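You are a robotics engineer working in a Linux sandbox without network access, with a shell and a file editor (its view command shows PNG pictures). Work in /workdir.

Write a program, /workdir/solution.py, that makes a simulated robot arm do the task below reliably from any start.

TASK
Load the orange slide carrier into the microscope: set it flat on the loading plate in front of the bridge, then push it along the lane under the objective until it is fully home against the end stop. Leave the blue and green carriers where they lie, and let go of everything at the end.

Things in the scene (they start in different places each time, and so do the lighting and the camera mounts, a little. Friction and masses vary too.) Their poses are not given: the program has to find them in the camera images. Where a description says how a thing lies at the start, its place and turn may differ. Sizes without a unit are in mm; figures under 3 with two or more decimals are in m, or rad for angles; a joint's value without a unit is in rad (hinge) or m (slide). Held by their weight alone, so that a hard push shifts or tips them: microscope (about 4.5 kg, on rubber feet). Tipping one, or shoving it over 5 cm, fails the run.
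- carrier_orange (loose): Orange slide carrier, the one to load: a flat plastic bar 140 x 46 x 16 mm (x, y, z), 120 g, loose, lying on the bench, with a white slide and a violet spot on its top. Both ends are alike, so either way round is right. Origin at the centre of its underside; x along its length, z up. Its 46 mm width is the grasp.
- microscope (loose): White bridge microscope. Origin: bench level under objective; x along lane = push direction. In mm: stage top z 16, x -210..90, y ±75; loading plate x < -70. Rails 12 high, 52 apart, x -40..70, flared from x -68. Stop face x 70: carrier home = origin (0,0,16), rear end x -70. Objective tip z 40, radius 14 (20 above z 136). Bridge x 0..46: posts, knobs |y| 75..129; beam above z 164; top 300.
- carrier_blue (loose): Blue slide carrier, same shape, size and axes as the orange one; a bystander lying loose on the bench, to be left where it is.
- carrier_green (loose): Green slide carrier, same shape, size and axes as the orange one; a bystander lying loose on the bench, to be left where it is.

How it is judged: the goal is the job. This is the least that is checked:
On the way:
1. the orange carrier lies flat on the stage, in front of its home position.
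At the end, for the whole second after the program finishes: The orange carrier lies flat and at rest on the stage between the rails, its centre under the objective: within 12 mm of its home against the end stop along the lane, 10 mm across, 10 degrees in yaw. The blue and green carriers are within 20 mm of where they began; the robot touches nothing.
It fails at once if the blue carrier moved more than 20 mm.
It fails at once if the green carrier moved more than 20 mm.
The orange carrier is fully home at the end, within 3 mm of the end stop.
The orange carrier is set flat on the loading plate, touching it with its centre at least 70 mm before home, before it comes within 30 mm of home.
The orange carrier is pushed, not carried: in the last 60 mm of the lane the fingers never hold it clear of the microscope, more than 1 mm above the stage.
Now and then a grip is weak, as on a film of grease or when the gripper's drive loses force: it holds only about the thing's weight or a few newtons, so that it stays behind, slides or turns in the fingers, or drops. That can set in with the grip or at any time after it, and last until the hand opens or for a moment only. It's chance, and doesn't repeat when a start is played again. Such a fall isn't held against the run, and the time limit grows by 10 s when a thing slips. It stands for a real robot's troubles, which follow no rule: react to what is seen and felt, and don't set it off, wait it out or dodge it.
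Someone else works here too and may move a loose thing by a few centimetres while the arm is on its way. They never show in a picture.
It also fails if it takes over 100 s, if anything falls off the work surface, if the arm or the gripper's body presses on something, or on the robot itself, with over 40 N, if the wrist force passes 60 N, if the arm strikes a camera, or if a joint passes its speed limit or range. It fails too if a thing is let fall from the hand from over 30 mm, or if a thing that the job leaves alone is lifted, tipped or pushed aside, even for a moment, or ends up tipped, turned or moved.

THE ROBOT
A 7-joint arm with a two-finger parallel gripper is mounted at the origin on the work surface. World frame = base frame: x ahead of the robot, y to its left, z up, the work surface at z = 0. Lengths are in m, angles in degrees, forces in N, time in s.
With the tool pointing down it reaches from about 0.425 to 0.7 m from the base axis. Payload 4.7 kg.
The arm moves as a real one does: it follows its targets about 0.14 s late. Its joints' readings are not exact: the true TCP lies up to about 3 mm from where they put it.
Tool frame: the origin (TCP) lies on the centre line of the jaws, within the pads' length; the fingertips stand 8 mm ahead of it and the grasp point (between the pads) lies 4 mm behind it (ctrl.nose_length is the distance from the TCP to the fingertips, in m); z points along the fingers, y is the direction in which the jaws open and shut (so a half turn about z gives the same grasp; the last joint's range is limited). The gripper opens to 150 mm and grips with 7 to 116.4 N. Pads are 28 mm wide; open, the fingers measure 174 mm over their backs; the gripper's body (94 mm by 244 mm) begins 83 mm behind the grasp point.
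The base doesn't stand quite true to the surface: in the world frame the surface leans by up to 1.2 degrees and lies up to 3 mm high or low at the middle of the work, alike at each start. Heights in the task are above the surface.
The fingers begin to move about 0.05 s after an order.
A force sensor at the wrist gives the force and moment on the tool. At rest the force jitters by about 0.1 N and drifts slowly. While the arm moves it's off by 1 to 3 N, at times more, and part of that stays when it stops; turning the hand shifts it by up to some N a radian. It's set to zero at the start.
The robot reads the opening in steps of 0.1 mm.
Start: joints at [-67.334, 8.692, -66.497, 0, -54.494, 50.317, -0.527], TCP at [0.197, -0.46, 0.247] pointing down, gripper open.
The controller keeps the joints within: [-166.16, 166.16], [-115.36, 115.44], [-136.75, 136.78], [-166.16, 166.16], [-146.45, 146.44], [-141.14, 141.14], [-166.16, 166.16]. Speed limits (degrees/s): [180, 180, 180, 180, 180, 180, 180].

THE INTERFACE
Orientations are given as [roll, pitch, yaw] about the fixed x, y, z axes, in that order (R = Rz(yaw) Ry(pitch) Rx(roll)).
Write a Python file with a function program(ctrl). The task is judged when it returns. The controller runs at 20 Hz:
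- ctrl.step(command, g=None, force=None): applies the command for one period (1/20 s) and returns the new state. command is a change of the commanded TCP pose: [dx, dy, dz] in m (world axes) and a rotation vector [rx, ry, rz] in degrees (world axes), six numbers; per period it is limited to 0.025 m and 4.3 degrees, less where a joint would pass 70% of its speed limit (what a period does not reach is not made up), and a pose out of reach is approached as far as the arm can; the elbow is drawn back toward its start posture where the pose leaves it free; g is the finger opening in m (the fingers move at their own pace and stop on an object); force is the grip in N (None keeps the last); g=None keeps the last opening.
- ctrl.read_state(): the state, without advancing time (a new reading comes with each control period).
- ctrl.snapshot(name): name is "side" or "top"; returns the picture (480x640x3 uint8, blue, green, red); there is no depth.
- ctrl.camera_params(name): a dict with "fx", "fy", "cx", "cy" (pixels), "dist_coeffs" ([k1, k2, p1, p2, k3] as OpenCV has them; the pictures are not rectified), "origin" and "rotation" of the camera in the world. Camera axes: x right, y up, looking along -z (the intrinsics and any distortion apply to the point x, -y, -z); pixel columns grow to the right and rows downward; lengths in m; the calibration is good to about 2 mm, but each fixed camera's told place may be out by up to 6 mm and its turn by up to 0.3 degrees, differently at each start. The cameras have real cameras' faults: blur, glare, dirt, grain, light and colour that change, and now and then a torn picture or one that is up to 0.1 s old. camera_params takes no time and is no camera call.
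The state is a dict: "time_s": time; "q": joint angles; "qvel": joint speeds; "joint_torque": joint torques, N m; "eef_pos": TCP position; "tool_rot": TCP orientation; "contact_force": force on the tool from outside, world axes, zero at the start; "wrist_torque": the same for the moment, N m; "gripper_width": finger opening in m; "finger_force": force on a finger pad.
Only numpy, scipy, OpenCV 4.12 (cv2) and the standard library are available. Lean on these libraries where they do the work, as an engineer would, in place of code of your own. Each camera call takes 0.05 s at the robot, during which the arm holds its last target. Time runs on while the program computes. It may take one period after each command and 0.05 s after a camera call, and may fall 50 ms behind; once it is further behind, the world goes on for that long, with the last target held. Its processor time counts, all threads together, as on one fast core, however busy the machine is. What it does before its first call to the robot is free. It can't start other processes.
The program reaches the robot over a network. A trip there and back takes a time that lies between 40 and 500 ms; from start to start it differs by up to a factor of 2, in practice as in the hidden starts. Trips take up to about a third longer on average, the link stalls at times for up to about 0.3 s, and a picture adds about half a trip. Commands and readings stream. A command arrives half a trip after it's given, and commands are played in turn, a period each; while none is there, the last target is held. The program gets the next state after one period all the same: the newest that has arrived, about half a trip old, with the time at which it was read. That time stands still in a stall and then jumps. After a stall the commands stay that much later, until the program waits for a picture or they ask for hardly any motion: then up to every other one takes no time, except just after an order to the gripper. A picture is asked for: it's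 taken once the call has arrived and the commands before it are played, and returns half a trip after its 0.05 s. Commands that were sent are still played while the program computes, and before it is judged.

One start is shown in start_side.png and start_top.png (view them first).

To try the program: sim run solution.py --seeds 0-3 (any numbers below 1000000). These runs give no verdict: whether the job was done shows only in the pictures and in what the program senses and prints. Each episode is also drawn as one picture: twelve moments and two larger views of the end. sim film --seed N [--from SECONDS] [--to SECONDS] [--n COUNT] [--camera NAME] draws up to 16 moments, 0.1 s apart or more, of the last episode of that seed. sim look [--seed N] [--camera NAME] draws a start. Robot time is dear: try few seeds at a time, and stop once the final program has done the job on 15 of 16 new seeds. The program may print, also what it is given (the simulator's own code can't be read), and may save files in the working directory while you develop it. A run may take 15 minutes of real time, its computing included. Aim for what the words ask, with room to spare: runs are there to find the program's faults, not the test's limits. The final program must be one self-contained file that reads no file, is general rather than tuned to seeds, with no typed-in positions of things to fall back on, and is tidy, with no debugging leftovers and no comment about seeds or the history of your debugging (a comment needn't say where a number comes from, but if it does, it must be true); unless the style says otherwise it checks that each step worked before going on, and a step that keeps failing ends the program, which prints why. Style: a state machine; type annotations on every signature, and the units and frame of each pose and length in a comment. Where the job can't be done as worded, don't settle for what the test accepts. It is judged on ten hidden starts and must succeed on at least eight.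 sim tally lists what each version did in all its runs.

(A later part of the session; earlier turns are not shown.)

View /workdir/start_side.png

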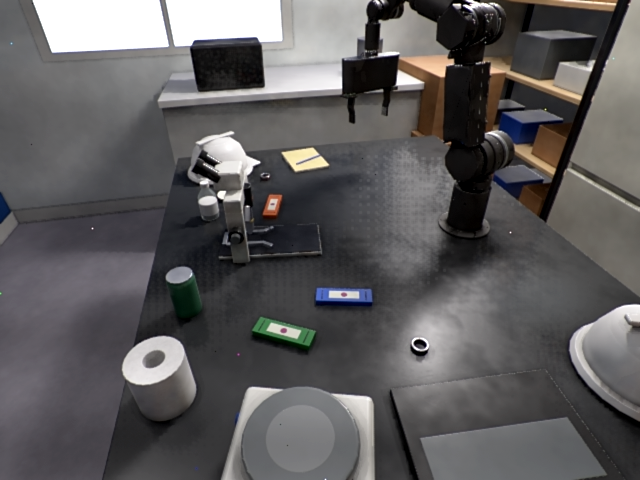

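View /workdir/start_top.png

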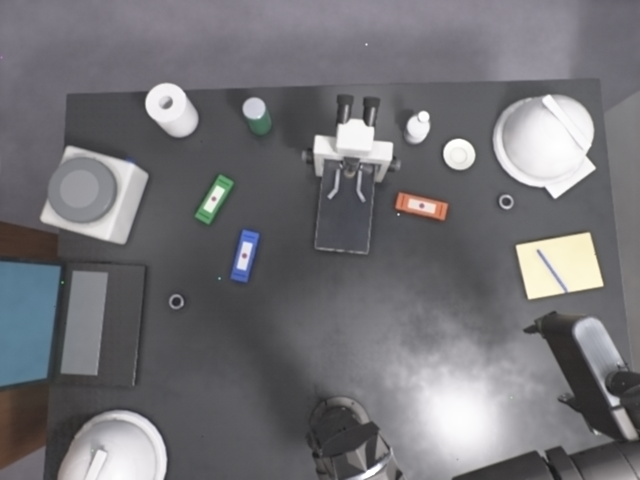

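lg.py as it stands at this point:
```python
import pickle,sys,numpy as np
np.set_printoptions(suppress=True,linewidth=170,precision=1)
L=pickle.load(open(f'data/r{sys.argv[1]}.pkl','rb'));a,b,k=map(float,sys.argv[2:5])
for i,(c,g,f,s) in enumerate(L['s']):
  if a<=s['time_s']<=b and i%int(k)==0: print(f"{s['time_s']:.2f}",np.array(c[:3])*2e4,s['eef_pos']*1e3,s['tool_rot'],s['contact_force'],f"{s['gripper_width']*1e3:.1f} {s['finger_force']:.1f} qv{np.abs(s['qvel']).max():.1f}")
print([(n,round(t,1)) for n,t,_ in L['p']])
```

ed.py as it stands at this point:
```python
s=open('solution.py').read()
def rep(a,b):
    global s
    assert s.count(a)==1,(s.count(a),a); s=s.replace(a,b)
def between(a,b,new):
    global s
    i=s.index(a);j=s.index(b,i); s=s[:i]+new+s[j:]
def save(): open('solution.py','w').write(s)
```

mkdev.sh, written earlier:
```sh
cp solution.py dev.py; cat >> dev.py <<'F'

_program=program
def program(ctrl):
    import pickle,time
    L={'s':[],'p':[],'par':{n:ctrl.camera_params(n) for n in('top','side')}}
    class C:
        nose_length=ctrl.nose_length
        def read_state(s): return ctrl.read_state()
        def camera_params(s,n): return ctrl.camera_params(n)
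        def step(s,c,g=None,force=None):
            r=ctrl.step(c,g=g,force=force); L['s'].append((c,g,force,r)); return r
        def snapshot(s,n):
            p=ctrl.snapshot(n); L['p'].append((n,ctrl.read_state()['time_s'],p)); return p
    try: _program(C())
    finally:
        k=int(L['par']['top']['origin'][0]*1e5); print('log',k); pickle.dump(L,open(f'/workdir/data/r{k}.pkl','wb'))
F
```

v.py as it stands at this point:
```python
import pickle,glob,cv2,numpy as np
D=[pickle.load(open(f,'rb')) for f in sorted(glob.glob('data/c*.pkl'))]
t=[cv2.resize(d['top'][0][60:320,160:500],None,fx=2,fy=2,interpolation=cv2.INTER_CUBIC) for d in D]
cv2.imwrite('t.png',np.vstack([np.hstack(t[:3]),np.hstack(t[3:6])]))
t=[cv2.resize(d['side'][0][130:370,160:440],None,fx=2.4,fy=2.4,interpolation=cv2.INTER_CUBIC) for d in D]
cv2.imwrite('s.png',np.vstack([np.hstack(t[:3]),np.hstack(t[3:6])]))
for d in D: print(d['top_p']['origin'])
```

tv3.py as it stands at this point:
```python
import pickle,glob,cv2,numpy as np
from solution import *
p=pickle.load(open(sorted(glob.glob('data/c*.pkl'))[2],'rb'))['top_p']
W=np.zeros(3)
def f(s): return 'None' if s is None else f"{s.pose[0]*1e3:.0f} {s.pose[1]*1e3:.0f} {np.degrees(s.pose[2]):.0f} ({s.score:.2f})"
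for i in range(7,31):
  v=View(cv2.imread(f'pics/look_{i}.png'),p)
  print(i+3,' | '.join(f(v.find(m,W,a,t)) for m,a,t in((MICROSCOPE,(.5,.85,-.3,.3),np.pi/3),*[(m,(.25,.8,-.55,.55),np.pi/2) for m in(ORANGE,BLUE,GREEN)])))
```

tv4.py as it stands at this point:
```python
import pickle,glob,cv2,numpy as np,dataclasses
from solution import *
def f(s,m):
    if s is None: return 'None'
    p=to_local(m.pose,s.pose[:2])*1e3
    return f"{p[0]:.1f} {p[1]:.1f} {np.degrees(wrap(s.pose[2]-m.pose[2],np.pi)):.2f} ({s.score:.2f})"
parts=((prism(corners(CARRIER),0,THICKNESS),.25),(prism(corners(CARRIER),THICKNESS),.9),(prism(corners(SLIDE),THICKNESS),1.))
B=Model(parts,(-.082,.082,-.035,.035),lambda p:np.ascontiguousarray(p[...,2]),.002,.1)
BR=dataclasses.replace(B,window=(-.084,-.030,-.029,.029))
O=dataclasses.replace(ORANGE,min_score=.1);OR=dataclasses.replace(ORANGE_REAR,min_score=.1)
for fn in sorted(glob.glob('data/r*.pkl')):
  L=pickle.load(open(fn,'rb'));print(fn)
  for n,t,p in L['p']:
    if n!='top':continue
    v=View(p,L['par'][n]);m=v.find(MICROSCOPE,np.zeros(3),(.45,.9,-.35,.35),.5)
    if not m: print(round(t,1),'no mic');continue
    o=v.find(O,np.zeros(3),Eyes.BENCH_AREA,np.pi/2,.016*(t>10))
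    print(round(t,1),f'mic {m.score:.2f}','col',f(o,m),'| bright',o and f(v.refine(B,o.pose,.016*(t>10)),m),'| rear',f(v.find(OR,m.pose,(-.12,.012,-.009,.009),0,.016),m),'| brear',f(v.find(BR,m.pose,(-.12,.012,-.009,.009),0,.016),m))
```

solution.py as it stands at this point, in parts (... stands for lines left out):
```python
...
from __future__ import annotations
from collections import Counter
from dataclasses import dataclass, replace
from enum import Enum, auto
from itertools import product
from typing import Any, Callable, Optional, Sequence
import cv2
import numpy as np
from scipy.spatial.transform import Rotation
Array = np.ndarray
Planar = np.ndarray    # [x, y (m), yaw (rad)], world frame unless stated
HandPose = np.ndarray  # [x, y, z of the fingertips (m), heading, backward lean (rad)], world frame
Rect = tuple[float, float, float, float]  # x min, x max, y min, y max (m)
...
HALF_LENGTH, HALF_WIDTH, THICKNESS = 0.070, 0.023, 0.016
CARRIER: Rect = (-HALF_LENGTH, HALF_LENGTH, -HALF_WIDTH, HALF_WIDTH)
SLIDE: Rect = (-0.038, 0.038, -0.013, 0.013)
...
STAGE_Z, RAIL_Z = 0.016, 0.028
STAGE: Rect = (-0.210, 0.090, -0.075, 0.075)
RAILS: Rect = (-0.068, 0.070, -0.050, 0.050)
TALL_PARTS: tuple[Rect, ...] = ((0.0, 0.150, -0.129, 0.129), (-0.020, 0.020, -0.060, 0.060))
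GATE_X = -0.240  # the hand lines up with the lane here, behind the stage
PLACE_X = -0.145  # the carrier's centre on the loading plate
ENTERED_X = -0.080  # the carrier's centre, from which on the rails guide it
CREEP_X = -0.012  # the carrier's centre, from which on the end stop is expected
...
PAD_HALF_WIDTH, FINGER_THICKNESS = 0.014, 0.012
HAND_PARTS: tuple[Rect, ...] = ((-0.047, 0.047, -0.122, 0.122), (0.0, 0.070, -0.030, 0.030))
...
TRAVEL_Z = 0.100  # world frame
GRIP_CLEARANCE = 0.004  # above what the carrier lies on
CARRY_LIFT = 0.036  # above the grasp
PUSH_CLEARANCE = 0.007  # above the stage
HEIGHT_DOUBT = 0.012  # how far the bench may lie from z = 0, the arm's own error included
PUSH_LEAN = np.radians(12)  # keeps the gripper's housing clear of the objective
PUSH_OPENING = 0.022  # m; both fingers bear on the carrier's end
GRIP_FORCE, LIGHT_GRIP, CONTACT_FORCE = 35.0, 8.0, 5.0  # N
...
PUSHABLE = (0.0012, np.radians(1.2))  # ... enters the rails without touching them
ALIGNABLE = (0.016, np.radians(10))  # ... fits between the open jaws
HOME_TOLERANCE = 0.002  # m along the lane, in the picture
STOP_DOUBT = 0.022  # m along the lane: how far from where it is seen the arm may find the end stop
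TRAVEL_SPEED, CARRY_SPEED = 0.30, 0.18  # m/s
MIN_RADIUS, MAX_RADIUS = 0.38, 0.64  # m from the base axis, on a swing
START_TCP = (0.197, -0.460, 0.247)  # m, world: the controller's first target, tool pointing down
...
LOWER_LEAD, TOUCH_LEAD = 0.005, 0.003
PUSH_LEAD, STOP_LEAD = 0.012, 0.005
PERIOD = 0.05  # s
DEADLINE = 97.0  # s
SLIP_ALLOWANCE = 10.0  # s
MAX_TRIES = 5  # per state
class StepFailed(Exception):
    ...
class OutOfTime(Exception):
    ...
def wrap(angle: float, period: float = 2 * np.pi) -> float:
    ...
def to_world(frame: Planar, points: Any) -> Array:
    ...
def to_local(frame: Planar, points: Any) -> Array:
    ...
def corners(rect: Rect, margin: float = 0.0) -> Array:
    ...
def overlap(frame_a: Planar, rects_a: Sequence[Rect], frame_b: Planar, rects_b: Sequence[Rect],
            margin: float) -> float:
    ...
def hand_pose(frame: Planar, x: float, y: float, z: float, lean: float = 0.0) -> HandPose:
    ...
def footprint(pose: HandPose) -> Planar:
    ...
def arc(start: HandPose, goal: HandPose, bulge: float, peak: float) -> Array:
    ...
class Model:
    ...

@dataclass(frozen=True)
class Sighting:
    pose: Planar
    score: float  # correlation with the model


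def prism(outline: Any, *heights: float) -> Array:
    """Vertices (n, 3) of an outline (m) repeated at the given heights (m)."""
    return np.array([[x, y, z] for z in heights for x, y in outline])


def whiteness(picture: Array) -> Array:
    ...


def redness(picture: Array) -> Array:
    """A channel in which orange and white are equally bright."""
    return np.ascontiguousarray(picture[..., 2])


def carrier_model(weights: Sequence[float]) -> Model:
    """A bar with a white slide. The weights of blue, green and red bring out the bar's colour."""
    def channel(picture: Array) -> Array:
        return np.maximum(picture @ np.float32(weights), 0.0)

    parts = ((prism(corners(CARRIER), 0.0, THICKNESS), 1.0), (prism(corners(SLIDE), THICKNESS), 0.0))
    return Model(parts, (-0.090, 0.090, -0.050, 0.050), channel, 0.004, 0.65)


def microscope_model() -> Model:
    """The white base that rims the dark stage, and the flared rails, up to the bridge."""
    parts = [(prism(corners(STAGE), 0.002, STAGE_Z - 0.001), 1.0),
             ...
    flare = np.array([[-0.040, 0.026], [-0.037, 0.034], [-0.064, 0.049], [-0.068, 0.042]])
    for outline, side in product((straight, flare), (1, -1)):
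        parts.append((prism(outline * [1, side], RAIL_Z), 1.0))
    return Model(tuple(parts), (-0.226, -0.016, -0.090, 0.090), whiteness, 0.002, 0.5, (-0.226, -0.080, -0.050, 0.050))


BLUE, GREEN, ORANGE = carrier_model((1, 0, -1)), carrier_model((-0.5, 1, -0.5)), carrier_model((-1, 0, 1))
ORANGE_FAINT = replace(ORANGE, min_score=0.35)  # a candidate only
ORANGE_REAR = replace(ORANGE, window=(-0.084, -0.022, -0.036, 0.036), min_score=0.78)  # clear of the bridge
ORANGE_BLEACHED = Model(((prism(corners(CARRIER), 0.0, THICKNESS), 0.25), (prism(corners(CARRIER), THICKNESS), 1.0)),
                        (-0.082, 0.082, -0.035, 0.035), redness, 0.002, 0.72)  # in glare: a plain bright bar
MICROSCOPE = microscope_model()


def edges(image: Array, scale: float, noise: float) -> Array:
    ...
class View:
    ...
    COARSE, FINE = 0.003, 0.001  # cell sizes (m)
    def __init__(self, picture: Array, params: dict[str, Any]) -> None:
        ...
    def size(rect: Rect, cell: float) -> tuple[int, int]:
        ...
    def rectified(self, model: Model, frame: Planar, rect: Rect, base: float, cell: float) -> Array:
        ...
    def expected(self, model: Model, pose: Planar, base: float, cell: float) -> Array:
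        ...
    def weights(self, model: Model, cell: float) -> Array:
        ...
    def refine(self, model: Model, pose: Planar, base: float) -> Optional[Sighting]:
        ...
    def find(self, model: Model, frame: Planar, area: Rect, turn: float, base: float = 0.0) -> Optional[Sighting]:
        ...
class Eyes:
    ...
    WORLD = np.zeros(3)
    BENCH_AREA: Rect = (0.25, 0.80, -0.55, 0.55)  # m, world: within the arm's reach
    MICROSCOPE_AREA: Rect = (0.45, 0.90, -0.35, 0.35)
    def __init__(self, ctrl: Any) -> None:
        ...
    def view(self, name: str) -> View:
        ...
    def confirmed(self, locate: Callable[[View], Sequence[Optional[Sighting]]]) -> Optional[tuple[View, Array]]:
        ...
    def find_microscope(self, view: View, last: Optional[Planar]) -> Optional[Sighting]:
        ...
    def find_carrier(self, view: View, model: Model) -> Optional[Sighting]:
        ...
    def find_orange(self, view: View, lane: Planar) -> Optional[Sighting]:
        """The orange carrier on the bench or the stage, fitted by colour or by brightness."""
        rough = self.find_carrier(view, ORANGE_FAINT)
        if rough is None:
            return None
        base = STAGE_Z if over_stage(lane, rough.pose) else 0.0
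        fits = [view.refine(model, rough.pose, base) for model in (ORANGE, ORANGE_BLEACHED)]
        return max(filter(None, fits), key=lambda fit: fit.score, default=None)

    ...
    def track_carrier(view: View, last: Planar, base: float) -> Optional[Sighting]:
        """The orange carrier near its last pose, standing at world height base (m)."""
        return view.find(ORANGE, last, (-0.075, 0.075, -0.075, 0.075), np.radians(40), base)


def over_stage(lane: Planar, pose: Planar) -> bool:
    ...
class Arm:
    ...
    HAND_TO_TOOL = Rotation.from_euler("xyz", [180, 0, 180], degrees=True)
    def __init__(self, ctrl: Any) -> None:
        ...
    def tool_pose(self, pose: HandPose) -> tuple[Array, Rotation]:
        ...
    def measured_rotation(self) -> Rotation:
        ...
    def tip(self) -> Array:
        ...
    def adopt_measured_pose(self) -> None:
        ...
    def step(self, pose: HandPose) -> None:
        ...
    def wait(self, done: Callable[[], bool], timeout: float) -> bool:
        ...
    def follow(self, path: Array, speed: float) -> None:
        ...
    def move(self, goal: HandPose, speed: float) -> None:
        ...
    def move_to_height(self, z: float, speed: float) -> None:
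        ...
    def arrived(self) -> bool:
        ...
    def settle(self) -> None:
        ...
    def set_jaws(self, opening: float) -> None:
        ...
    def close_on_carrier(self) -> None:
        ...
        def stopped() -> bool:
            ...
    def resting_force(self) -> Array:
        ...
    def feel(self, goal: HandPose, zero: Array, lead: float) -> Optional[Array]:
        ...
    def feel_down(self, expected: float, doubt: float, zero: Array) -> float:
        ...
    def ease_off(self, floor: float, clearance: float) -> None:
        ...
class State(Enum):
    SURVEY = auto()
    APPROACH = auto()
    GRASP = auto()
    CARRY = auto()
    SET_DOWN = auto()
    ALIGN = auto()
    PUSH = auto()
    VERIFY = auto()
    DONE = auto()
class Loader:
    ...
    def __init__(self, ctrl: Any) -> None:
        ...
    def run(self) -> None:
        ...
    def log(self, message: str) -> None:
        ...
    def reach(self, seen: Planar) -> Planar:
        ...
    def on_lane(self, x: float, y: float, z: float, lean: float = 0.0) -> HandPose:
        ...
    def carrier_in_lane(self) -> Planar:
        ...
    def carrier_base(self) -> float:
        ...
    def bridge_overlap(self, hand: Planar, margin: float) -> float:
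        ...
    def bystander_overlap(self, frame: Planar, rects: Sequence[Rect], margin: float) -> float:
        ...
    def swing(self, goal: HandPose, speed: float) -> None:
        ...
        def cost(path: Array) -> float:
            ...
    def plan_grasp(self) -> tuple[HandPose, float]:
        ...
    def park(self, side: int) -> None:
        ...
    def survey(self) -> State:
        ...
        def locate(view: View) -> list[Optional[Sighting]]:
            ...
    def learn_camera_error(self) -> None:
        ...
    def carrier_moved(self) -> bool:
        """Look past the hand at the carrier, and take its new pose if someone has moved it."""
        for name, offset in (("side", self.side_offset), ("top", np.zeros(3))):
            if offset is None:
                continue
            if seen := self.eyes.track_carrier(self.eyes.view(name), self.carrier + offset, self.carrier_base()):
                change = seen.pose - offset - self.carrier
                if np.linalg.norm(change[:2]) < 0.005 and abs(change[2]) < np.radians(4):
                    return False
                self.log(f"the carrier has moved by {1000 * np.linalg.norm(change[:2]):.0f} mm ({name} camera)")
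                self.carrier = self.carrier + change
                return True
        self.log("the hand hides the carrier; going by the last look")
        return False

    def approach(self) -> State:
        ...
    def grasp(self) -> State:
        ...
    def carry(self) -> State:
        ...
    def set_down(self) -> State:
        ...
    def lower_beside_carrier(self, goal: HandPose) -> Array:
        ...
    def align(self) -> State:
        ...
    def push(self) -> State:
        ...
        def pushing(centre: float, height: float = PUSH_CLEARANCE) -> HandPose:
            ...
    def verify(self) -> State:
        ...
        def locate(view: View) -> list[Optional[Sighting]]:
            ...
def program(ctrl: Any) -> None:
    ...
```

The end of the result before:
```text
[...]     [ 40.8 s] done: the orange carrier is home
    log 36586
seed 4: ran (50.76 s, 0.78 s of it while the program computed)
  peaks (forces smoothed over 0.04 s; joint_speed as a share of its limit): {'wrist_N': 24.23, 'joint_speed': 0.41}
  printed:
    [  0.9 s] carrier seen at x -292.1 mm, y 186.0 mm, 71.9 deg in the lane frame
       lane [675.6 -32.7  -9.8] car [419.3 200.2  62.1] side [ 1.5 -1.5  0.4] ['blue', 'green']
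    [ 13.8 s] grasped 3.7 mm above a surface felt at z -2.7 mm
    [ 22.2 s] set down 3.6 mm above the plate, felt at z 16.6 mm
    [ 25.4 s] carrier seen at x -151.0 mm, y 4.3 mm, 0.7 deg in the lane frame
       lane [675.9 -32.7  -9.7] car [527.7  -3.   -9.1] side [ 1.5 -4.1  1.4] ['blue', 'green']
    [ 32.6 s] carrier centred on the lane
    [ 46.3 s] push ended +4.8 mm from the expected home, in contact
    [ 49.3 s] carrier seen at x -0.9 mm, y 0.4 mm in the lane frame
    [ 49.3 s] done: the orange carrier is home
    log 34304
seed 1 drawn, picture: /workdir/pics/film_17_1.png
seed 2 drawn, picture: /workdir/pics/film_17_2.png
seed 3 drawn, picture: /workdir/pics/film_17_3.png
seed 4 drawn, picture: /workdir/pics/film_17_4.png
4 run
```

```bash
cd /workdir; python3 lg.py 36586 10 21.6 3 | cut -c1-130; cat > tv5.py <<'E'
import pickle,glob,cv2,numpy as np,dataclasses
from solution import *
M=replace(MICROSCOPE,min_score=0);O=replace(ORANGE,min_score=0)
p=pickle.load(open(sorted(glob.glob('data/c*.pkl'))[2],'rb'))['top_p']
o=[]
for i in range(7,31):
  v=View(cv2.imread(f'pics/look_{i}.png'),p)
  for a in((.45,.9,.25,.5),(.45,.9,-.5,-.25),(.45,.52,-.3,.3)):
    s=v.find(M,np.zeros(3),a,1.05); o.append(s.score if s else 0)
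print(np.sort(o)[-8:])
L=pickle.load(open('data/r34048.pkl','rb'));ims=[]
for n,t,p in L['p']:
  if n=='side':
    s=View(p,L['par'][n]).find(O,np.array([.53,-.015,.18]),(-.075,.075,-.075,.075),.7,.016);print(t,s);ims.append(cv2.resize(p[160:320,200:400],None,fx=3,fy=3))
cv2.imwrite('t.png',np.hstack(ims[-3:]))
E
python3 tv5.py
```

View /workdir/t.png

```text
10.03 [0. 0. 0.] [ 469.8 -296.7   13. ] [ 180.     0.  -140.3] [-3.6  3.1 18.7] 89.9 7.8 qv1.4
10.19 [0. 0. 0.] [ 468.9 -296.5   14.3] [ 180.     0.  -140.2] [-0.6 -1.4  2.6] 90.0 0.0 qv4.4
10.35 [0. 0. 0.] [ 468.7 -296.2   19.4] [ 179.9   -0.  -140.1] [-0.9 -1.   4.7] 90.0 0.0 qv1.0
10.49 [0. 0. 0.] [ 467.3 -295.3   19. ] [ 179.6   -0.1 -140.1] [-1.7 -0.8  4.1] 90.0 0.0 qv2.1
10.65 [0. 0. 0.] [ 469.3 -296.6   19.2] [ 180.     0.  -140.1] [-1. -1.  3.] 90.0 0.0 qv2.5
10.78 [0. 0. 0.] [ 471.  -297.7   19.1] [-179.7    0.1 -140.1] [-0.8 -0.8  2.9] 90.0 0.0 qv0.5
10.95 [0. 0. 0.] [ 471.  -297.8   18.6] [-179.7    0.1 -140.1] [-0.5 -1.   3.1] 90.0 0.0 qv0.6
11.08 [0. 0. 0.] [ 470.8 -297.7   18. ] [-179.8    0.1 -140.1] [-0.3 -1.   2.9] 90.0 0.0 qv0.1
11.22 [0. 0. 0.] [ 470.9 -297.7   17.7] [-179.8    0.1 -140.1] [-0.5 -1.1  3.3] 90.0 0.0 qv0.7
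11.38 [0. 0. 0.] [ 470.6 -297.5   17.2] [-179.8    0.1 -140.1] [-0.6 -0.8  3.3] 85.2 0.0 qv0.8
11.54 [0. 0. 0.] [ 470.2 -297.2   16.8] [-179.9    0.1 -140.1] [-0.7 -1.1  3.2] 53.7 0.0 qv0.2
11.67 [0. 0. 0.] [ 469.6 -296.8   16.7] [ 180.     0.  -140.1] [-0.8 -0.9  3.7] 45.7 35.0 qv0.1
11.82 [0. 0. 0.] [ 469.6 -296.9   16.7] [ 180.     0.  -140.1] [-0.7 -0.9  4. ] 45.7 35.0 qv0.1
11.99 [0. 0. 0.] [ 469.6 -296.8   16.7] [ 180.     0.  -140.1] [-0.6 -1.   4.3] 45.7 35.0 qv0.1
12.15 [ 0.   0.  44.7] [ 469.6 -296.8   16.7] [ 180.     0.  -140.1] [-0.7 -1.1  4.7] 45.7 35.0 qv0.1
12.29 [ 0.   0.  72.8] [ 469.6 -296.8   16.7] [ 180.     0.  -140.1] [-0.5 -0.9  4.5] 45.7 35.0 qv0.1
12.43 [ 0.   0.  72.8] [ 469.6 -296.8   16.7] [ 180.     0.  -140.1] [-0.5 -1.   4.4] 45.7 35.0 qv0.1
12.59 [ 0.   0.  44.7] [ 465.6 -294.3   17.9] [ 179.4   -0.2 -140.1] [-1.4 -0.3 -1.3] 45.7 35.0 qv12.5
12.74 [2.1 9.4 0. ] [ 466.  -294.5   31.5] [ 179.4   -0.2 -140.1] [-0.1 -0.5  1.4] 45.7 35.0 qv7.8
12.89 [13.8 60.4  0. ] [ 470.6 -297.5   44.9] [-179.8    0.1 -140.1] [ 0.2 -1.3  2. ] 45.7 35.0 qv6.7
13.04 [ 21.1 102.3   0. ] [ 469.7 -297.5   50.6] [-179.9   -0.  -140. ] [-0.5 -1.5  2.3] 45.7 35.0 qv1.5
13.18 [ 22.1 135.4   0. ] [ 470.2 -295.    52.2] [-179.9   -0.  -140.6] [-0.7 -1.2  0.9] 45.7 35.0 qv9.7
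13.32 [ 19. 159.   0.] [ 474.7 -288.3   55.9] [-179.6    0.1 -142. ] [-0.3 -2.6  2.9] 45.6 35.0 qv20.9
13.48 [ 12.8 172.7   0. ] [ 477.5 -272.4   56.3] [-179.7    0.1 -144.7] [ 0.5 -1.7  1.6] 45.6 35.0 qv32.3
13.65 [  3.3 176.4   0. ] [ 481.4 -249.9   56.4] [-179.7    0.1 -148.6] [ 0.5 -1.5  1.1] 45.6 35.0 qv41.1
13.77 [ -5.4 169.8   0. ] [ 483.7 -231.4   56.5] [-179.7    0.1 -151.8] [-1.5 -3.   3.2] 45.6 35.0 qv45.6
13.94 [-12.9 153.    0. ] [ 486.1 -201.4   56.6] [-179.8    0.2 -157.2] [-1.2 -1.1  1.6] 45.6 35.0 qv49.6
14.08 [-16.5 126.3   0. ] [ 486.7 -176.5   56.7] [-179.8    0.2 -161.7] [-2.5 -0.5  2.5] 45.6 35.0 qv50.0
14.24 [-14.7  90.2   0. ] [ 486.  -149.8   56.8] [-179.8    0.3 -166.6] [-0.9 -1.3  0.2] 45.6 35.0 qv47.1
14.38 [-8.3 44.8  0. ] [ 484.2 -128.2   56.8] [-179.8    0.3 -170.6] [-0.3 -0.   2.7] 45.6 35.0 qv41.8
14.52 [21.3  0.7  0. ] [ 482.2 -111.1   56.9] [-179.9    0.3 -173.9] [-0.6 -0.   2. ] 45.6 35.0 qv33.9
14.69 [121.5   3.8   0. ] [479.5 -95.1  56.9] [-179.9    0.3 -176.9] [-0.6 -0.5  1.3] 45.6 35.0 qv19.8
14.84 [171.5   5.4   0. ] [477.3 -88.   55.9] [-179.9    0.1 -177.8] [-0.9 -1.2  1.5] 45.6 35.0 qv5.0
14.99 [171.5   5.4   0. ] [476.1 -85.9  53.1] [ 179.9   -0.5 -178.1] [-3.  -0.4  1. ] 45.6 35.0 qv13.4
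15.12 [121.5   3.8   0. ] [492.  -86.1  51.6] [ 180.    -0.4 -178.1] [ 0.4 -0.4  2.7] 45.6 35.0 qv24.6
15.30 [21.3  0.7  0. ] [520.5 -85.5  51.5] [ 180.    -0.4 -178.2] [-0.8 -2.1  1.7] 45.6 35.0 qv29.7
15.44 [0. 0. 0.] [544.2 -84.9  51.3] [ 180.    -0.2 -178.2] [-0.7 -1.5  1.9] 45.6 35.0 qv26.0
15.59 [0. 0. 0.] [563.8 -84.8  51.3] [-179.9    0.2 -178.1] [ 0.7 -0.8  1.5] 45.6 35.0 qv13.3
15.73 [0. 0. 0.] [567.7 -84.3  51.5] [-180.     0.  -178.1] [ 0.5 -1.1  1.6] 45.6 35.0 qv3.4
15.90 [0. 0. 0.] [569.1 -84.1  52. ] [-180.   -0. -178.] [-0.6 -0.9  1.7] 45.6 35.0 qv0.9
16.05 [0. 0. 0.] [569.4 -84.   52.1] [-180.   -0. -178.] [-0.2 -1.1  1.6] 45.6 35.0 qv0.3
16.19 [  0.   0. -11.] [569.6 -84.   52.2] [-180.   -0. -178.] [-0.3 -1.1  1.8] 45.6 35.0 qv0.3
16.33 [  0.   0. -11.] [569.7 -84.   52.2] [-180.   -0. -178.] [-0.2 -1.1  1.9] 45.6 35.0 qv0.1
16.48 [  0.   0. -11.] [569.6 -84.   51.9] [-180.   -0. -178.] [-0.2 -0.9  1.8] 45.6 35.0 qv0.4
16.65 [ 0.   0.  -7.5] [569.8 -84.   51.1] [-180.    -0.1 -177.9] [-0.4 -0.9  1.9] 45.6 35.0 qv0.5
16.79 [ 0.   0.  -8.3] [571.2 -84.2  50.4] [-179.9    0.1 -177.9] [-0.4 -0.6  1.7] 45.6 35.0 qv1.7
16.94 [ 0.   0.  -5.1] [572.6 -84.4  49.5] [-179.9    0.3 -177.9] [-0.4  0.1  2.3] 45.6 35.0 qv1.2
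17.09 [  0.   0. -11.] [570.8 -84.2  47. ] [-179.9    0.1 -177.9] [-0.2 -0.3  2.1] 45.6 35.0 qv1.3
17.24 [  0.   0. -11.] [570.  -84.   45.5] [-180.     0.  -177.9] [-0.1 -1.   1.6] 45.6 35.0 qv0.8
17.39 [  0.   0. -11.] [570.1 -84.   44.2] [-180.     0.  -177.9] [-0.3 -0.8  1.9] 45.6 35.0 qv0.9
17.54 [ 0.   0.  -5.6] [569.8 -84.   42.4] [-180.    -0.  -177.9] [-0.4 -0.8  1.6] 45.6 35.0 qv1.0
17.67 [ 0.   0.  -6.6] [569.8 -83.8  41. ] [-180.     0.  -177.9] [ 0.2 -1.2  1.8] 45.6 35.0 qv1.4
17.83 [ 0.   0.  -6.6] [569.8 -83.6  39.1] [ 180.     0.  -177.9] [-0.3 -0.5  1.8] 45.6 35.0 qv0.9
17.99 [ 0.   0.  -6.6] [569.8 -83.5  38.2] [ 180.     0.  -177.9] [-0.  -0.5  1.8] 45.6 35.0 qv0.5
18.14 [ 0.   0.  -6.6] [569.8 -83.5  37.4] [ 180.     0.  -177.9] [ 0.1 -1.3  1.7] 45.6 35.0 qv0.5
18.28 [ 0.   0.  -6.6] [569.8 -83.5  36.5] [ 180.     0.  -177.9] [ 0.2 -0.8  2. ] 45.6 35.0 qv0.6
18.43 [ 0.   0.  -6.6] [569.8 -83.5  35.6] [ 180.     0.  -177.9] [-0.1 -0.8  2.6] 45.6 35.0 qv0.5
18.59 [ 0.   0.  -6.6] [570.1 -83.6  35. ] [ 180.     0.1 -177.9] [-0.5 -0.8  4.7] 45.6 35.0 qv0.3
18.73 [ 0.   0.  -2.5] [570.1 -83.6  34.5] [ 180.     0.  -177.9] [-0.8 -0.4  6.8] 45.6 35.0 qv0.3
18.90 [ 0.   0.  19.8] [570.  -83.6  34.3] [ 180.     0.  -177.9] [-1.2 -0.7 10.8] 45.6 35.0 qv0.4
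19.04 [0. 0. 0.] [570.  -83.6  34.3] [ 180.    -0.  -177.9] [-1.4 -0.5 13.5] 45.6 35.0 qv0.4
19.19 [0. 0. 0.] [570.  -83.6  34.2] [ 180.    -0.  -177.9] [-1.5 -0.3 13.8] 45.6 35.0 qv0.1
19.33 [0. 0. 0.] [569.8 -83.6  33.5] [ 180.    -0.  -177.9] [ 0.1 -1.1  4. ] 48.1 0.0 qv3.8
19.49 [0. 0. 0.] [570.4 -83.6  33.1] [ 180.     0.1 -177.9] [ 0.5 -1.2  2.6] 73.0 0.0 qv6.8
19.62 [ 0.   0.  -6.6] [571.  -83.7  33.5] [-180.     0.2 -177.9] [ 0.3 -0.7  4.2] 75.8 0.0 qv1.4
19.79 [ 0.   0.  -6.6] [569.4 -83.5  33.1] [ 180.    -0.1 -177.9] [ 0.7 -1.4  3.6] 76.0 0.0 qv0.7
19.92 [ 0.   0.  -6.6] [568.7 -83.4  33.2] [ 179.9   -0.2 -177.9] [ 0.  -0.7  4. ] 76.0 0.0 qv0.3
20.07 [ 0.   0.  -6.6] [569.1 -83.5  33.1] [ 180.    -0.1 -177.9] [ 0.  -0.3  3.2] 76.0 0.0 qv1.8
20.23 [ 0.  0. -1.] [570.1 -83.6  33. ] [ 180.     0.1 -177.9] [-0.2 -0.6  3.4] 76.0 0.0 qv0.9
20.39 [ 0.   0.  -6.6] [569.5 -83.5  31.3] [ 180.    -0.  -177.9] [-0.7 -1.2  2.7] 76.0 0.0 qv0.9
20.54 [ 0.   0.  -6.6] [569.  -83.4  29.9] [ 180.    -0.1 -177.9] [ 0.3 -0.7  3.2] 76.0 0.0 qv0.4
20.68 [ 0.   0.  -6.6] [568.9 -83.4  29.3] [ 180.    -0.1 -177.9] [-0.1 -0.9  3.2] 76.0 0.0 qv0.3
20.84 [ 0.   0.  -6.6] [569.4 -83.5  28.6] [ 180.    -0.  -177.9] [ 0.  -1.   3.3] 76.0 0.0 qv0.5
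20.99 [ 0.   0.  -6.6] [569.5 -83.5  27.6] [ 180.    -0.  -177.9] [-0.3 -0.6  3.2] 76.0 0.0 qv0.5
21.13 [ 0.   0.  -6.6] [569.7 -83.6  26.7] [ 180.    -0.  -177.9] [-0.  -0.7  3.4] 76.0 0.0 qv0.6
21.30 [ 0.   0.  -6.6] [569.7 -83.6  25.7] [ 180.    -0.  -177.9] [-0.5 -0.9  5.6] 76.0 1.3 qv1.0
21.44 [ 0.   0.  -4.6] [569.7 -83.6  25.6] [ 180.    -0.  -177.9] [-1.1 -0.6  9. ] 76.0 2.7 qv0.2
21.59 [  0.   0. 122.] [569.7 -83.6  25.5] [ 180.   -0. -178.] [-2.3 -0.1 13.3] 76.0 5.0 qv0.2
[('top', 0.3), ('top', 0.8), ('side', 1.3), ('side', 4.3), ('side', 4.9), ('top', 24.2), ('top', 24.6), ('side', 25.1), ('side', 2
[0.35954946 0.37519325 0.40103502 0.40976819 0.42937127 0.45091012
 0.48146007 0.51958146]
1.8 None
6.8333 Sighting(pose=array([ 0.46423337,  0.04950424, -0.18470712]), score=0.31134276902726055)
30.3417 Sighting(pose=array([ 0.53622729, -0.01071366,  0.1540344 ]), score=0.5318769656643162)
```

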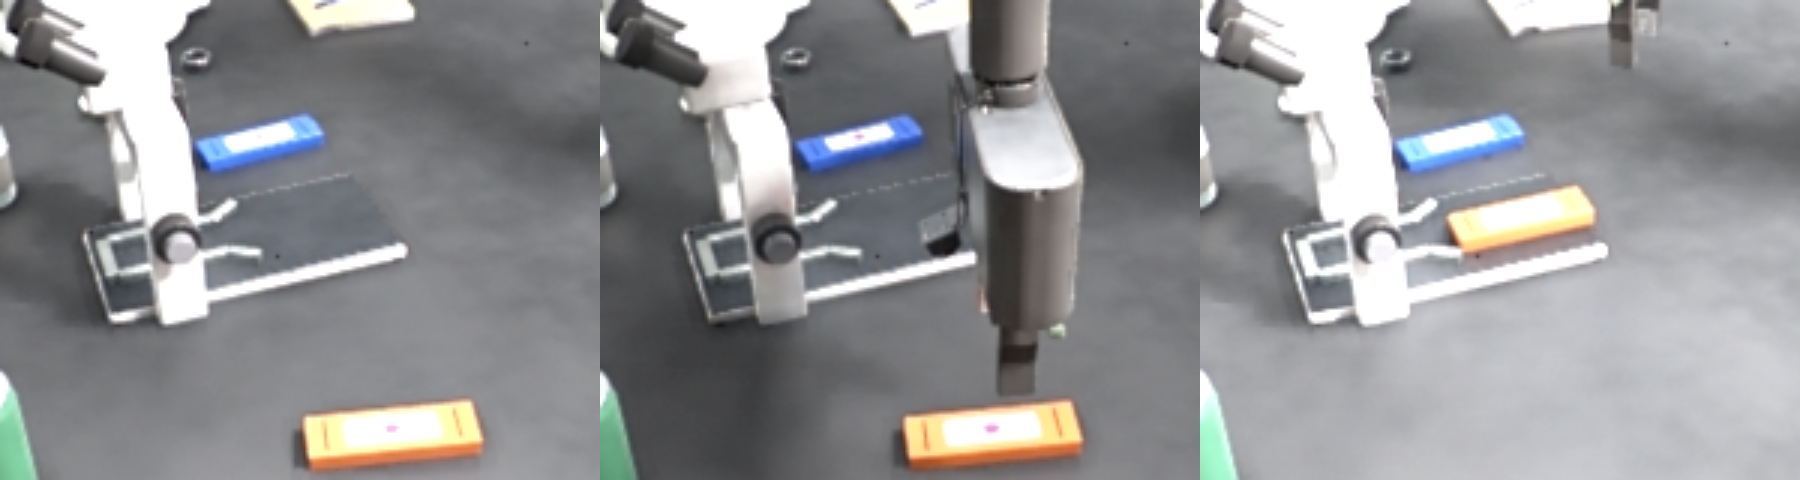

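```bash
cd /workdir; cat > tv6.py <<'E'
import pickle,glob,cv2,numpy as np,dataclasses
from solution import *
def mk(c,bl): return replace(ORANGE,min_score=0,blur=bl,channel=(lambda p:c*np.tanh(np.maximum(p[...,2]-p[...,0],0)/np.float32(c))))
Ms=[mk(1e4,.004),mk(100,.004),mk(60,.004),mk(100,.005),mk(60,.005)]
for fn in sorted(glob.glob('data/r*.pkl')):
  L=pickle.load(open(fn,'rb'));print(fn);last=None
  for n,t,p in L['p']:
    v=View(p,L['par'][n])
    if n=='top':
      s=v.find(ORANGE,np.zeros(3),Eyes.BENCH_AREA,np.pi/2,.016*(t>20)); last=s.pose if s else last
    else:
      r=[v.find(m,last,(-.075,.075,-.075,.075),.7,.016*(t>20)) for m in Ms]
      print(f'{t:5.1f}',' | '.join('None' if s is None else f"{(s.pose-last)[0]*1e3:5.1f} {(s.pose-last)[1]*1e3:5.1f} {s.score:.2f}" for s in r))
E
python3 tv6.py; sim film --seed 3 --from 12 --to 20 --n 9 --camera side
```

```text
data/r34048.pkl
  1.8   7.3  -4.2 0.83 |   7.2  -4.1 0.84 |   7.2  -4.2 0.84 |   7.3  -3.2 0.88 |   7.2  -3.4 0.88
  6.8   7.2  -3.9 0.91 |   7.1  -3.9 0.91 |   7.1  -4.0 0.89 |   7.1  -3.4 0.93 |   7.1  -3.6 0.92
 30.3   5.8   4.7 0.53 |   5.5   4.7 0.54 |   5.3   5.0 0.54 |   5.3   1.5 0.59 |   5.4 -13.9 0.58
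data/r34304.pkl
  1.3   1.0  -2.2 0.94 |   1.0  -2.2 0.90 |   1.0  -1.9 0.82 |   1.1  -1.9 0.92 |   1.1  -1.7 0.85
  5.7   0.9  -2.6 0.96 |   0.7  -3.1 0.95 |   0.3  -3.9 0.88 |   0.7  -2.9 0.96 |   0.3  -3.6 0.91
 25.7   1.5  -4.1 0.89 |   1.4  -4.6 0.88 |   1.5  -4.7 0.81 |   1.4  -4.4 0.92 |   1.4  -4.5 0.87
 27.6   1.8  -4.2 0.84 |   1.7  -4.5 0.82 |   1.6  -4.5 0.75 |   1.9  -4.6 0.87 |   1.8  -4.5 0.82
 33.6   1.2  -6.9 0.90 |   1.0  -7.5 0.90 |   1.0  -8.0 0.83 |   0.8  -7.3 0.93 |   0.7  -7.5 0.87
data/r34572.pkl
  1.3  -0.2   5.9 0.96 |  -0.2   5.7 0.95 |  -0.2   5.6 0.94 |  -0.1   5.9 0.96 |  -0.1   5.8 0.95
  6.9  -0.0   5.9 0.97 |  -0.0   5.7 0.96 |  -0.0   5.6 0.94 |   0.0   6.0 0.96 |   0.0   5.9 0.95
 26.9  -0.8   0.5 0.89 |  -0.7   0.3 0.89 |  -0.7  -0.7 0.84 |  -0.7   0.7 0.92 |  -0.7  -0.4 0.88
 29.2  -0.7   0.7 0.90 |  -0.7   0.4 0.90 |  -0.7  -0.5 0.85 |  -0.7   0.8 0.93 |  -0.7  -0.2 0.89
data/r34839.pkl
  1.2   9.9 -11.6 0.54 |   9.0 -11.4 0.55 |   8.2 -11.2 0.54 |   9.4 -11.4 0.60 |   8.6 -11.6 0.58
 23.4  13.9 -12.2 0.79 |  13.8 -12.0 0.78 |  13.6 -12.0 0.74 |  14.1 -11.1 0.84 |  13.9 -11.3 0.82
 25.6  15.3 -10.4 0.81 |  15.2 -10.3 0.82 |  15.0 -10.2 0.82 |  15.3  -9.4 0.88 |  15.2  -9.5 0.88
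data/r35179.pkl
  1.9   1.4   9.3 0.91 |   1.4   9.1 0.91 |   1.3   8.9 0.89 |   1.4   9.7 0.93 |   1.4   9.4 0.92
  6.8  17.8   0.7 0.95 |  17.7   0.5 0.94 |  17.7   0.3 0.90 |  17.8   0.9 0.95 |  17.8   0.7 0.93
  7.7  17.7   0.8 0.95 |  17.7   0.6 0.94 |  17.7   0.4 0.90 |  17.7   1.0 0.95 |  17.7   0.8 0.93
 31.4  -0.1   8.3 0.91 |  -0.2   7.9 0.89 |  -0.3   6.6 0.82 |  -0.1   8.3 0.91 |  -0.2   7.2 0.87
 33.6  -0.0   9.2 0.90 |  -0.1   8.8 0.86 |  -0.2   7.6 0.79 |  -0.1   9.0 0.89 |  -0.3   7.7 0.84
 41.0  -0.5   7.5 0.91 |  -0.6   7.2 0.89 |  -0.7   6.1 0.83 |  -0.5   7.6 0.92 |  -0.7   6.7 0.87
data/r35873.pkl
  1.5  -7.1   8.6 0.97 |  -6.9   8.3 0.97 |  -6.9   8.2 0.95 |  -7.0   8.7 0.97 |  -6.9   8.6 0.96
  7.7  -7.2   8.9 0.96 |  -7.1   8.6 0.96 |  -7.0   8.5 0.94 |  -7.1   9.1 0.97 |  -7.0   8.8 0.96
 12.8  -7.3   8.7 0.97 |  -7.1   8.5 0.98 |  -7.0   8.3 0.96 |  -7.1   8.8 0.98 |  -7.0   8.7 0.97
data/r36586.pkl
  1.3  -5.0 -14.3 0.84 |  -5.6 -15.5 0.78 |  -6.7 -17.2 0.64 |  -5.6 -14.6 0.84 |  -6.7 -17.3 0.73
  4.3 -17.7   8.4 0.87 | -18.2   7.6 0.80 | -20.0   4.0 0.66 | -18.3   8.0 0.86 | -19.4   5.8 0.75
  4.9 -17.8   8.3 0.86 | -18.2   7.6 0.80 | -20.0   4.0 0.66 | -18.3   8.0 0.86 | -19.4   5.8 0.75
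 25.1  -3.1  -7.0 0.70 |  -3.3  -7.5 0.69 |  -3.4  -7.6 0.64 |  -3.1  -6.9 0.79 |  -3.2  -7.3 0.76
 26.7  -2.9  -5.0 0.80 |  -3.1  -6.1 0.76 |  -3.3  -6.8 0.68 |  -3.0  -5.8 0.84 |  -3.1  -6.6 0.79
data/r37438.pkl
  1.6   1.9   1.5 0.98 |   1.8   1.5 0.97 |   1.6   1.4 0.94 |   1.9   1.7 0.97 |   1.7   1.6 0.96
  6.5   1.7   1.8 0.85 |   1.9   1.9 0.86 |   2.1   2.0 0.86 |   2.2   2.6 0.89 |   2.2   2.4 0.90
 25.6   0.9   0.6 0.95 |   0.8   0.6 0.97 |   0.7   0.6 0.97 |   0.6   0.9 0.98 |   0.6   0.9 0.98
 28.3   1.0   0.3 0.83 |   0.9   0.4 0.85 |   0.8   0.5 0.86 |   1.0   1.2 0.89 |   0.9   1.1 0.90
picture: /workdir/pics/part_1_3.png
```

View /workdir/pics/part_1_3.png

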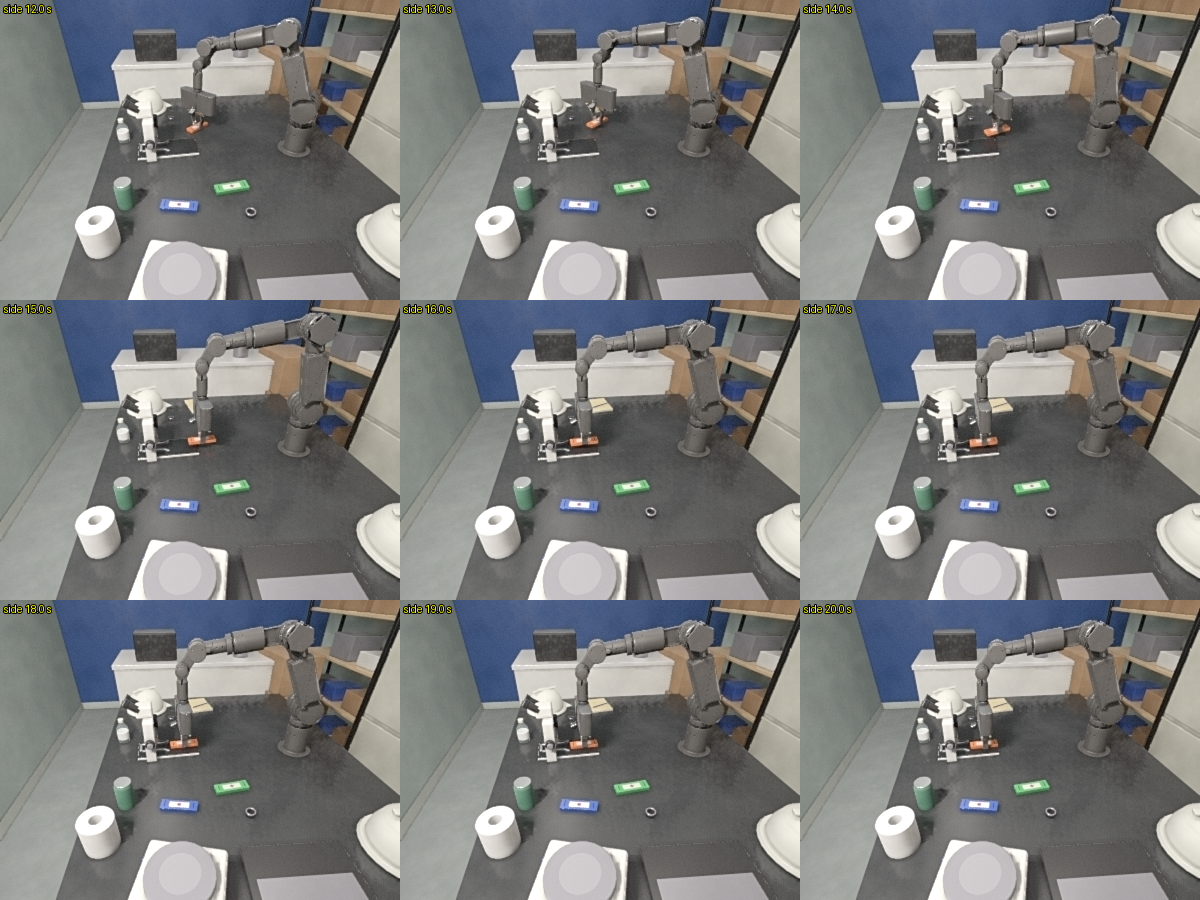

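```bash
cd /workdir; cat > e3.py <<'E'
from ed import *
rep('''def carrier_model(weights: Sequence[float]) -> Model:
    """A bar with a white slide. The weights of blue, green and red bring out the bar's colour."""''','''def carrier_model(weights: Sequence[float], top: float = 1.0, blur: float = 0.004) -> Model:
    """A bar with a white slide. The weights of blue, green and red bring out the bar's colour;
    top is the shade of its top face against its sides; blur in m."""''')
rep('''    parts = ((prism(corners(CARRIER), 0.0, THICKNESS), 1.0), (prism(corners(SLIDE), THICKNESS), 0.0))
    return Model(parts, (-0.090, 0.090, -0.050, 0.050), channel, 0.004, 0.65)''','''    parts = ((prism(corners(CARRIER), 0.0, THICKNESS), 1.0), (prism(corners(CARRIER), THICKNESS), top),
             (prism(corners(SLIDE), THICKNESS), 0.0))
    return Model(parts, (-0.090, 0.090, -0.050, 0.050), channel, blur, 0.65)''')
rep("ORANGE_FAINT =","ORANGE_TRACKED = tuple(carrier_model((-1, 0, 1), top, 0.005) for top in (1.0, 0.5))  # well and over exposed\nORANGE_FAINT =")
rep('''        return view.find(ORANGE, last, (-0.075, 0.075, -0.075, 0.075), np.radians(40), base)''','''        return best([view.find(model, last, (-0.075, 0.075, -0.075, 0.075), np.radians(32), base)
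                     for model in ORANGE_TRACKED])''')
rep('''        fits = [view.refine(model, rough.pose, base) for model in (ORANGE, ORANGE_BLEACHED)]
        return max(filter(None, fits), key=lambda fit: fit.score, default=None)''','''        return best([view.refine(model, rough.pose, base) for model in (ORANGE, ORANGE_BLEACHED)])''')
rep('''def prism(''','''def best(sightings: Sequence[Optional[Sighting]]) -> Optional[Sighting]:
    return max(filter(None, sightings), key=lambda sighting: sighting.score, default=None)


def prism(''')
rep("np.linalg.norm(change[:2]) < 0.005 and","np.linalg.norm(change[:2]) < 0.007 and")
save()
E
python3 e3.py; sed -i 's/r=\[v.find(m,last.*/r=[Eyes.track_carrier(v,last,.016*(t>20))]/' tv6.py; python3 tv6.py | tr '\n' ';'
sh mkdev.sh
mk(){ cp dev.py $1; cat >> $1; }
mk f_drop.py <<'E'

_st=Arm.step; _n=[0]
def _step(self,pose):
    if self.carrying and _n[0]==0 and abs(to_local(_L[0].lane,self.tip[:2])[1])<0.075+0.06:
        _n[0]=1; print('   INJECT drop'); self.opening=0.06
        for _ in range(6): _st(self,pose)
        self.opening=0.0
    _st(self,pose)
Arm.step=_step; _L=[]; _i=Loader.__init__
def _init(self,c): _i(self,c); _L.append(self)
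Loader.__init__=_init
E
mk f_snag.py <<'E'

_l=Loader.learn_camera_error
def _learn(self):
    h=self.released_at; _l(self)
    if h is not None: self.camera_error+=[0,0.005]; print('   INJECT bias')
Loader.learn_camera_error=_learn
E
sim run f_drop.py --seeds 5,22; sim run f_snag.py --seeds 1
```

```text
data/r34048.pkl;  1.8   7.2  -3.5 0.92;  6.8   7.0  -3.9 0.96; 30.3   5.1  -3.0 0.67;data/r34304.pkl;  1.3   1.2  -1.9 0.95;  5.7   1.0  -2.4 0.97; 25.7   1.4  -4.2 0.93; 27.6   2.0  -4.5 0.89; 33.6   1.1  -7.0 0.93;data/r34572.pkl;  1.3  -0.1   6.2 0.96;  6.9   0.0   6.2 0.97; 26.9  -1.1   0.3 0.93; 29.2  -1.1   0.3 0.94;data/r34839.pkl;  1.2 None; 23.4  14.2 -11.8 0.88; 25.6  15.5 -10.4 0.91;data/r35179.pkl;  1.9   1.4   9.6 0.95;  6.8  17.8   0.5 0.96;  7.7  17.7   0.6 0.96; 31.4  -0.0   8.5 0.94; 33.6   0.0   9.6 0.92; 41.0  -0.4   7.5 0.94;data/r35873.pkl;  1.5  -7.2   9.1 0.97;  7.7  -7.3   9.4 0.97; 12.8  -7.3   9.0 0.97;data/r36586.pkl;  1.3  -5.1 -15.1 0.90;  4.3 -17.9   9.2 0.92;  4.9 -17.9   9.2 0.92; 25.1  -3.1  -5.5 0.84; 26.7  -3.1  -5.0 0.90;data/r37438.pkl;  1.6   2.0   1.8 0.98;  6.5   1.9   1.2 0.93; 25.6   0.7   0.9 0.97; 28.3   1.0   0.0 0.93;seed 5: ran (84.91 s, 1.39 s of it while the program computed)
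  peaks (forces smoothed over 0.04 s; joint_speed as a share of its limit): {'wrist_N': 29.05, 'joint_speed': 0.43}
  printed:
    [  1.1 s] carrier seen at x -184.1 mm, y 456.6 mm, -1.4 deg in the lane frame
       lane [700.7 -32.7  -5. ] car [557.4 438.3  -6.4] side [ 1.4 10.7 -0.1] ['blue', 'green']
    [ 15.9 s] grasped 3.6 mm above a surface felt at z -6.3 mm
       INJECT drop
    [ 20.6 s] CARRY failed: the carrier slipped out of the fingers
    [ 23.7 s] carrier seen at x -206.4 mm, y 99.1 mm, 5.5 deg in the lane frame
       lane [701.2 -32.8  -5. ] car [5.041e+02 8.380e+01 5.000e-01] side None ['blue', 'green']
    [ 26.4 s] the hand hides the carrier; going by the last look
    [ 34.2 s] grasped 3.6 mm above a surface felt at z -0.7 mm
    [ 42.0 s] set down 3.4 mm above the plate, felt at z 16.8 mm
    [ 45.3 s] carrier seen at x -144.4 mm, y -0.1 mm, -0.5 deg in the lane frame
       lane [700.9 -32.8  -5. ] car [557.1 -20.3  -5.5] side [ 1.8  4.  -0.3] ['blue', 'green']
    [ 54.0 s] push ended -105.6 mm from the expected home, in contact
    [ 57.1 s] carrier seen at x -109.9 mm, y 2.1 mm in the lane frame
    [ 67.2 s] carrier centred on the lane
    [ 80.3 s] push ended +3.1 mm from the expected home, in contact
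    [ 83.4 s] carrier seen at x -0.9 mm, y 0.2 mm in the lane frame
    [ 83.4 s] done: the orange carrier is home
    log 35218
seed 22: ran (108.57 s, 2.19 s of it while the program computed)
  peaks (forces smoothed over 0.04 s; joint_speed as a share of its limit): {'wrist_N': 31.51, 'joint_speed': 0.44}
  printed:
    [  0.9 s] carrier seen at x -144.9 mm, y 421.8 mm, 86.0 deg in the lane frame
       lane [704.   -9.8   3.4] car [534.2 402.6  89.4] side [-0.1  6.2  0. ] ['blue', 'green']
    [ 15.3 s] grasped 3.8 mm above a surface felt at z -6.0 mm
    [ 16.1 s] CARRY failed: the carrier slipped out of the fingers
    [ 21.0 s] carrier seen at x -148.5 mm, y 422.1 mm, 86.5 deg in the lane frame
       lane [704.2  -9.9   3.4] car [530.9 402.6  89.9] side [-0.3  6.   0.1] ['blue', 'green']
    [ 33.6 s] grasped 4.0 mm above a surface felt at z -6.0 mm
       INJECT drop
    [ 37.9 s] CARRY failed: the carrier slipped out of the fingers
    [ 40.8 s] carrier seen at x -204.8 mm, y 95.5 mm, 17.9 deg in the lane frame
       lane [704.3 -10.    3.3] car [494.4  73.4  21.2] side [ -3.4 -12.    2.1] ['blue', 'green']
    [ 50.9 s] grasped 4.1 mm above a surface felt at z -0.3 mm
    [ 58.3 s] set down 3.9 mm above the plate, felt at z 16.9 mm
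    [ 61.3 s] carrier seen at x -146.6 mm, y -2.4 mm, -0.4 deg in the lane frame
       lane [704.2  -9.9   3.4] car [558.  -21.1   3. ] side [-0.9  0.3  0.8] ['blue', 'green']
    [ 68.8 s] carrier centred on the lane
    [ 76.1 s] push ended -106.8 mm from the expected home, in contact
    [ 78.9 s] carrier seen at x -111.2 mm, y 3.0 mm in the lane frame
    [ 87.7 s] carrier centred on the lane
    [ 88.6 s] the carrier has moved by 31 mm (side camera)
    [ 88.6 s] PUSH failed: the carrier is no longer where it was seen
    [ 91.2 s] carrier seen at x -114.0 mm, y 1.6 mm, 1.0 deg in the lane frame
       lane [704.2  -9.9   3.4] car [590.3 -15.    4.4] side [-1.2  2.   0.9] ['blue', 'green']
    [101.4 s] carrier centred on the lane
    [107.0 s] giving up: out of time in PUSH
    log 34572
seed 5 drawn, picture: /workdir/pics/film_19_5.png
seed 22 drawn, picture: /workdir/pics/film_19_22.png
2 run
seed 1: ran (98.48 s, 2.38 s of it while the program computed)
  peaks (forces smoothed over 0.04 s; joint_speed as a share of its limit): {'wrist_N': 30.85, 'joint_speed': 0.41}
  printed:
    [  1.3 s] carrier seen at x -101.9 mm, y 310.9 mm, -13.5 deg in the lane frame
       lane [ 6.728e+02 -3.000e-01  1.020e+01] car [517.2 287.4  -3.3] side [ 7.1 -4.2  0.3] ['blue', 'green']
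    [ 15.8 s] grasped 4.9 mm above a surface felt at z -4.0 mm
    [ 26.1 s] set down 5.0 mm above the plate, felt at z 16.9 mm
       INJECT bias
    [ 29.8 s] carrier seen at x -143.0 mm, y 10.9 mm, 0.4 deg in the lane frame
       lane [ 6.731e+02 -5.000e-01  1.030e+01] car [530.5 -15.3  10.6] side [ 4.4 -9.2  0.5] ['blue', 'green']
    [ 38.2 s] carrier centred on the lane
    [ 46.7 s] push ended -103.7 mm from the expected home, in contact
    [ 49.8 s] carrier seen at x -109.6 mm, y 1.6 mm in the lane frame
    [ 51.9 s] the carrier has moved by 1 mm (side camera)
    [ 51.9 s] ALIGN failed: the carrier is no longer where it was seen
    [ 55.2 s] carrier seen at x -109.9 mm, y 1.3 mm, 1.4 deg in the lane frame
       lane [ 6.731e+02 -5.000e-01  1.030e+01] car [564.8 -18.8  11.7] side [ 3.6 -9.5 -1.6] ['blue', 'green']
    [ 66.6 s] carrier centred on the lane
    [ 67.8 s] the carrier has moved by 10 mm (side camera)
    [ 67.8 s] PUSH failed: the carrier is no longer where it was seen
    [ 70.9 s] carrier seen at x -137.8 mm, y 4.1 mm, 0.2 deg in the lane frame
       lane [ 6.731e+02 -5.000e-01  1.020e+01] car [536.8 -21.   10.5] side [ 3.7 -9.2  0.3] ['blue', 'green']
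    [ 79.6 s] carrier centred on the lane
    [ 87.7 s] push ended -104.1 mm from the expected home, in contact
    [ 90.8 s] carrier seen at x -109.6 mm, y 1.3 mm in the lane frame
    [ 93.0 s] the carrier has moved by 1 mm (side camera)
    [ 93.0 s] ALIGN failed: the carrier is no longer where it was seen
    [ 96.3 s] carrier seen at x -109.8 mm, y 1.1 mm, 1.5 deg in the lane frame
       lane [ 6.731e+02 -5.000e-01  1.030e+01] car [564.9 -19.   11.8] side [ 3.7 -9.3 -1.7] ['blue', 'green']
    [ 96.9 s] giving up: ALIGN was tried 5 times and the job is not done
    log 34048
seed 1 drawn, picture: /workdir/pics/film_20_1.png
1 run
```

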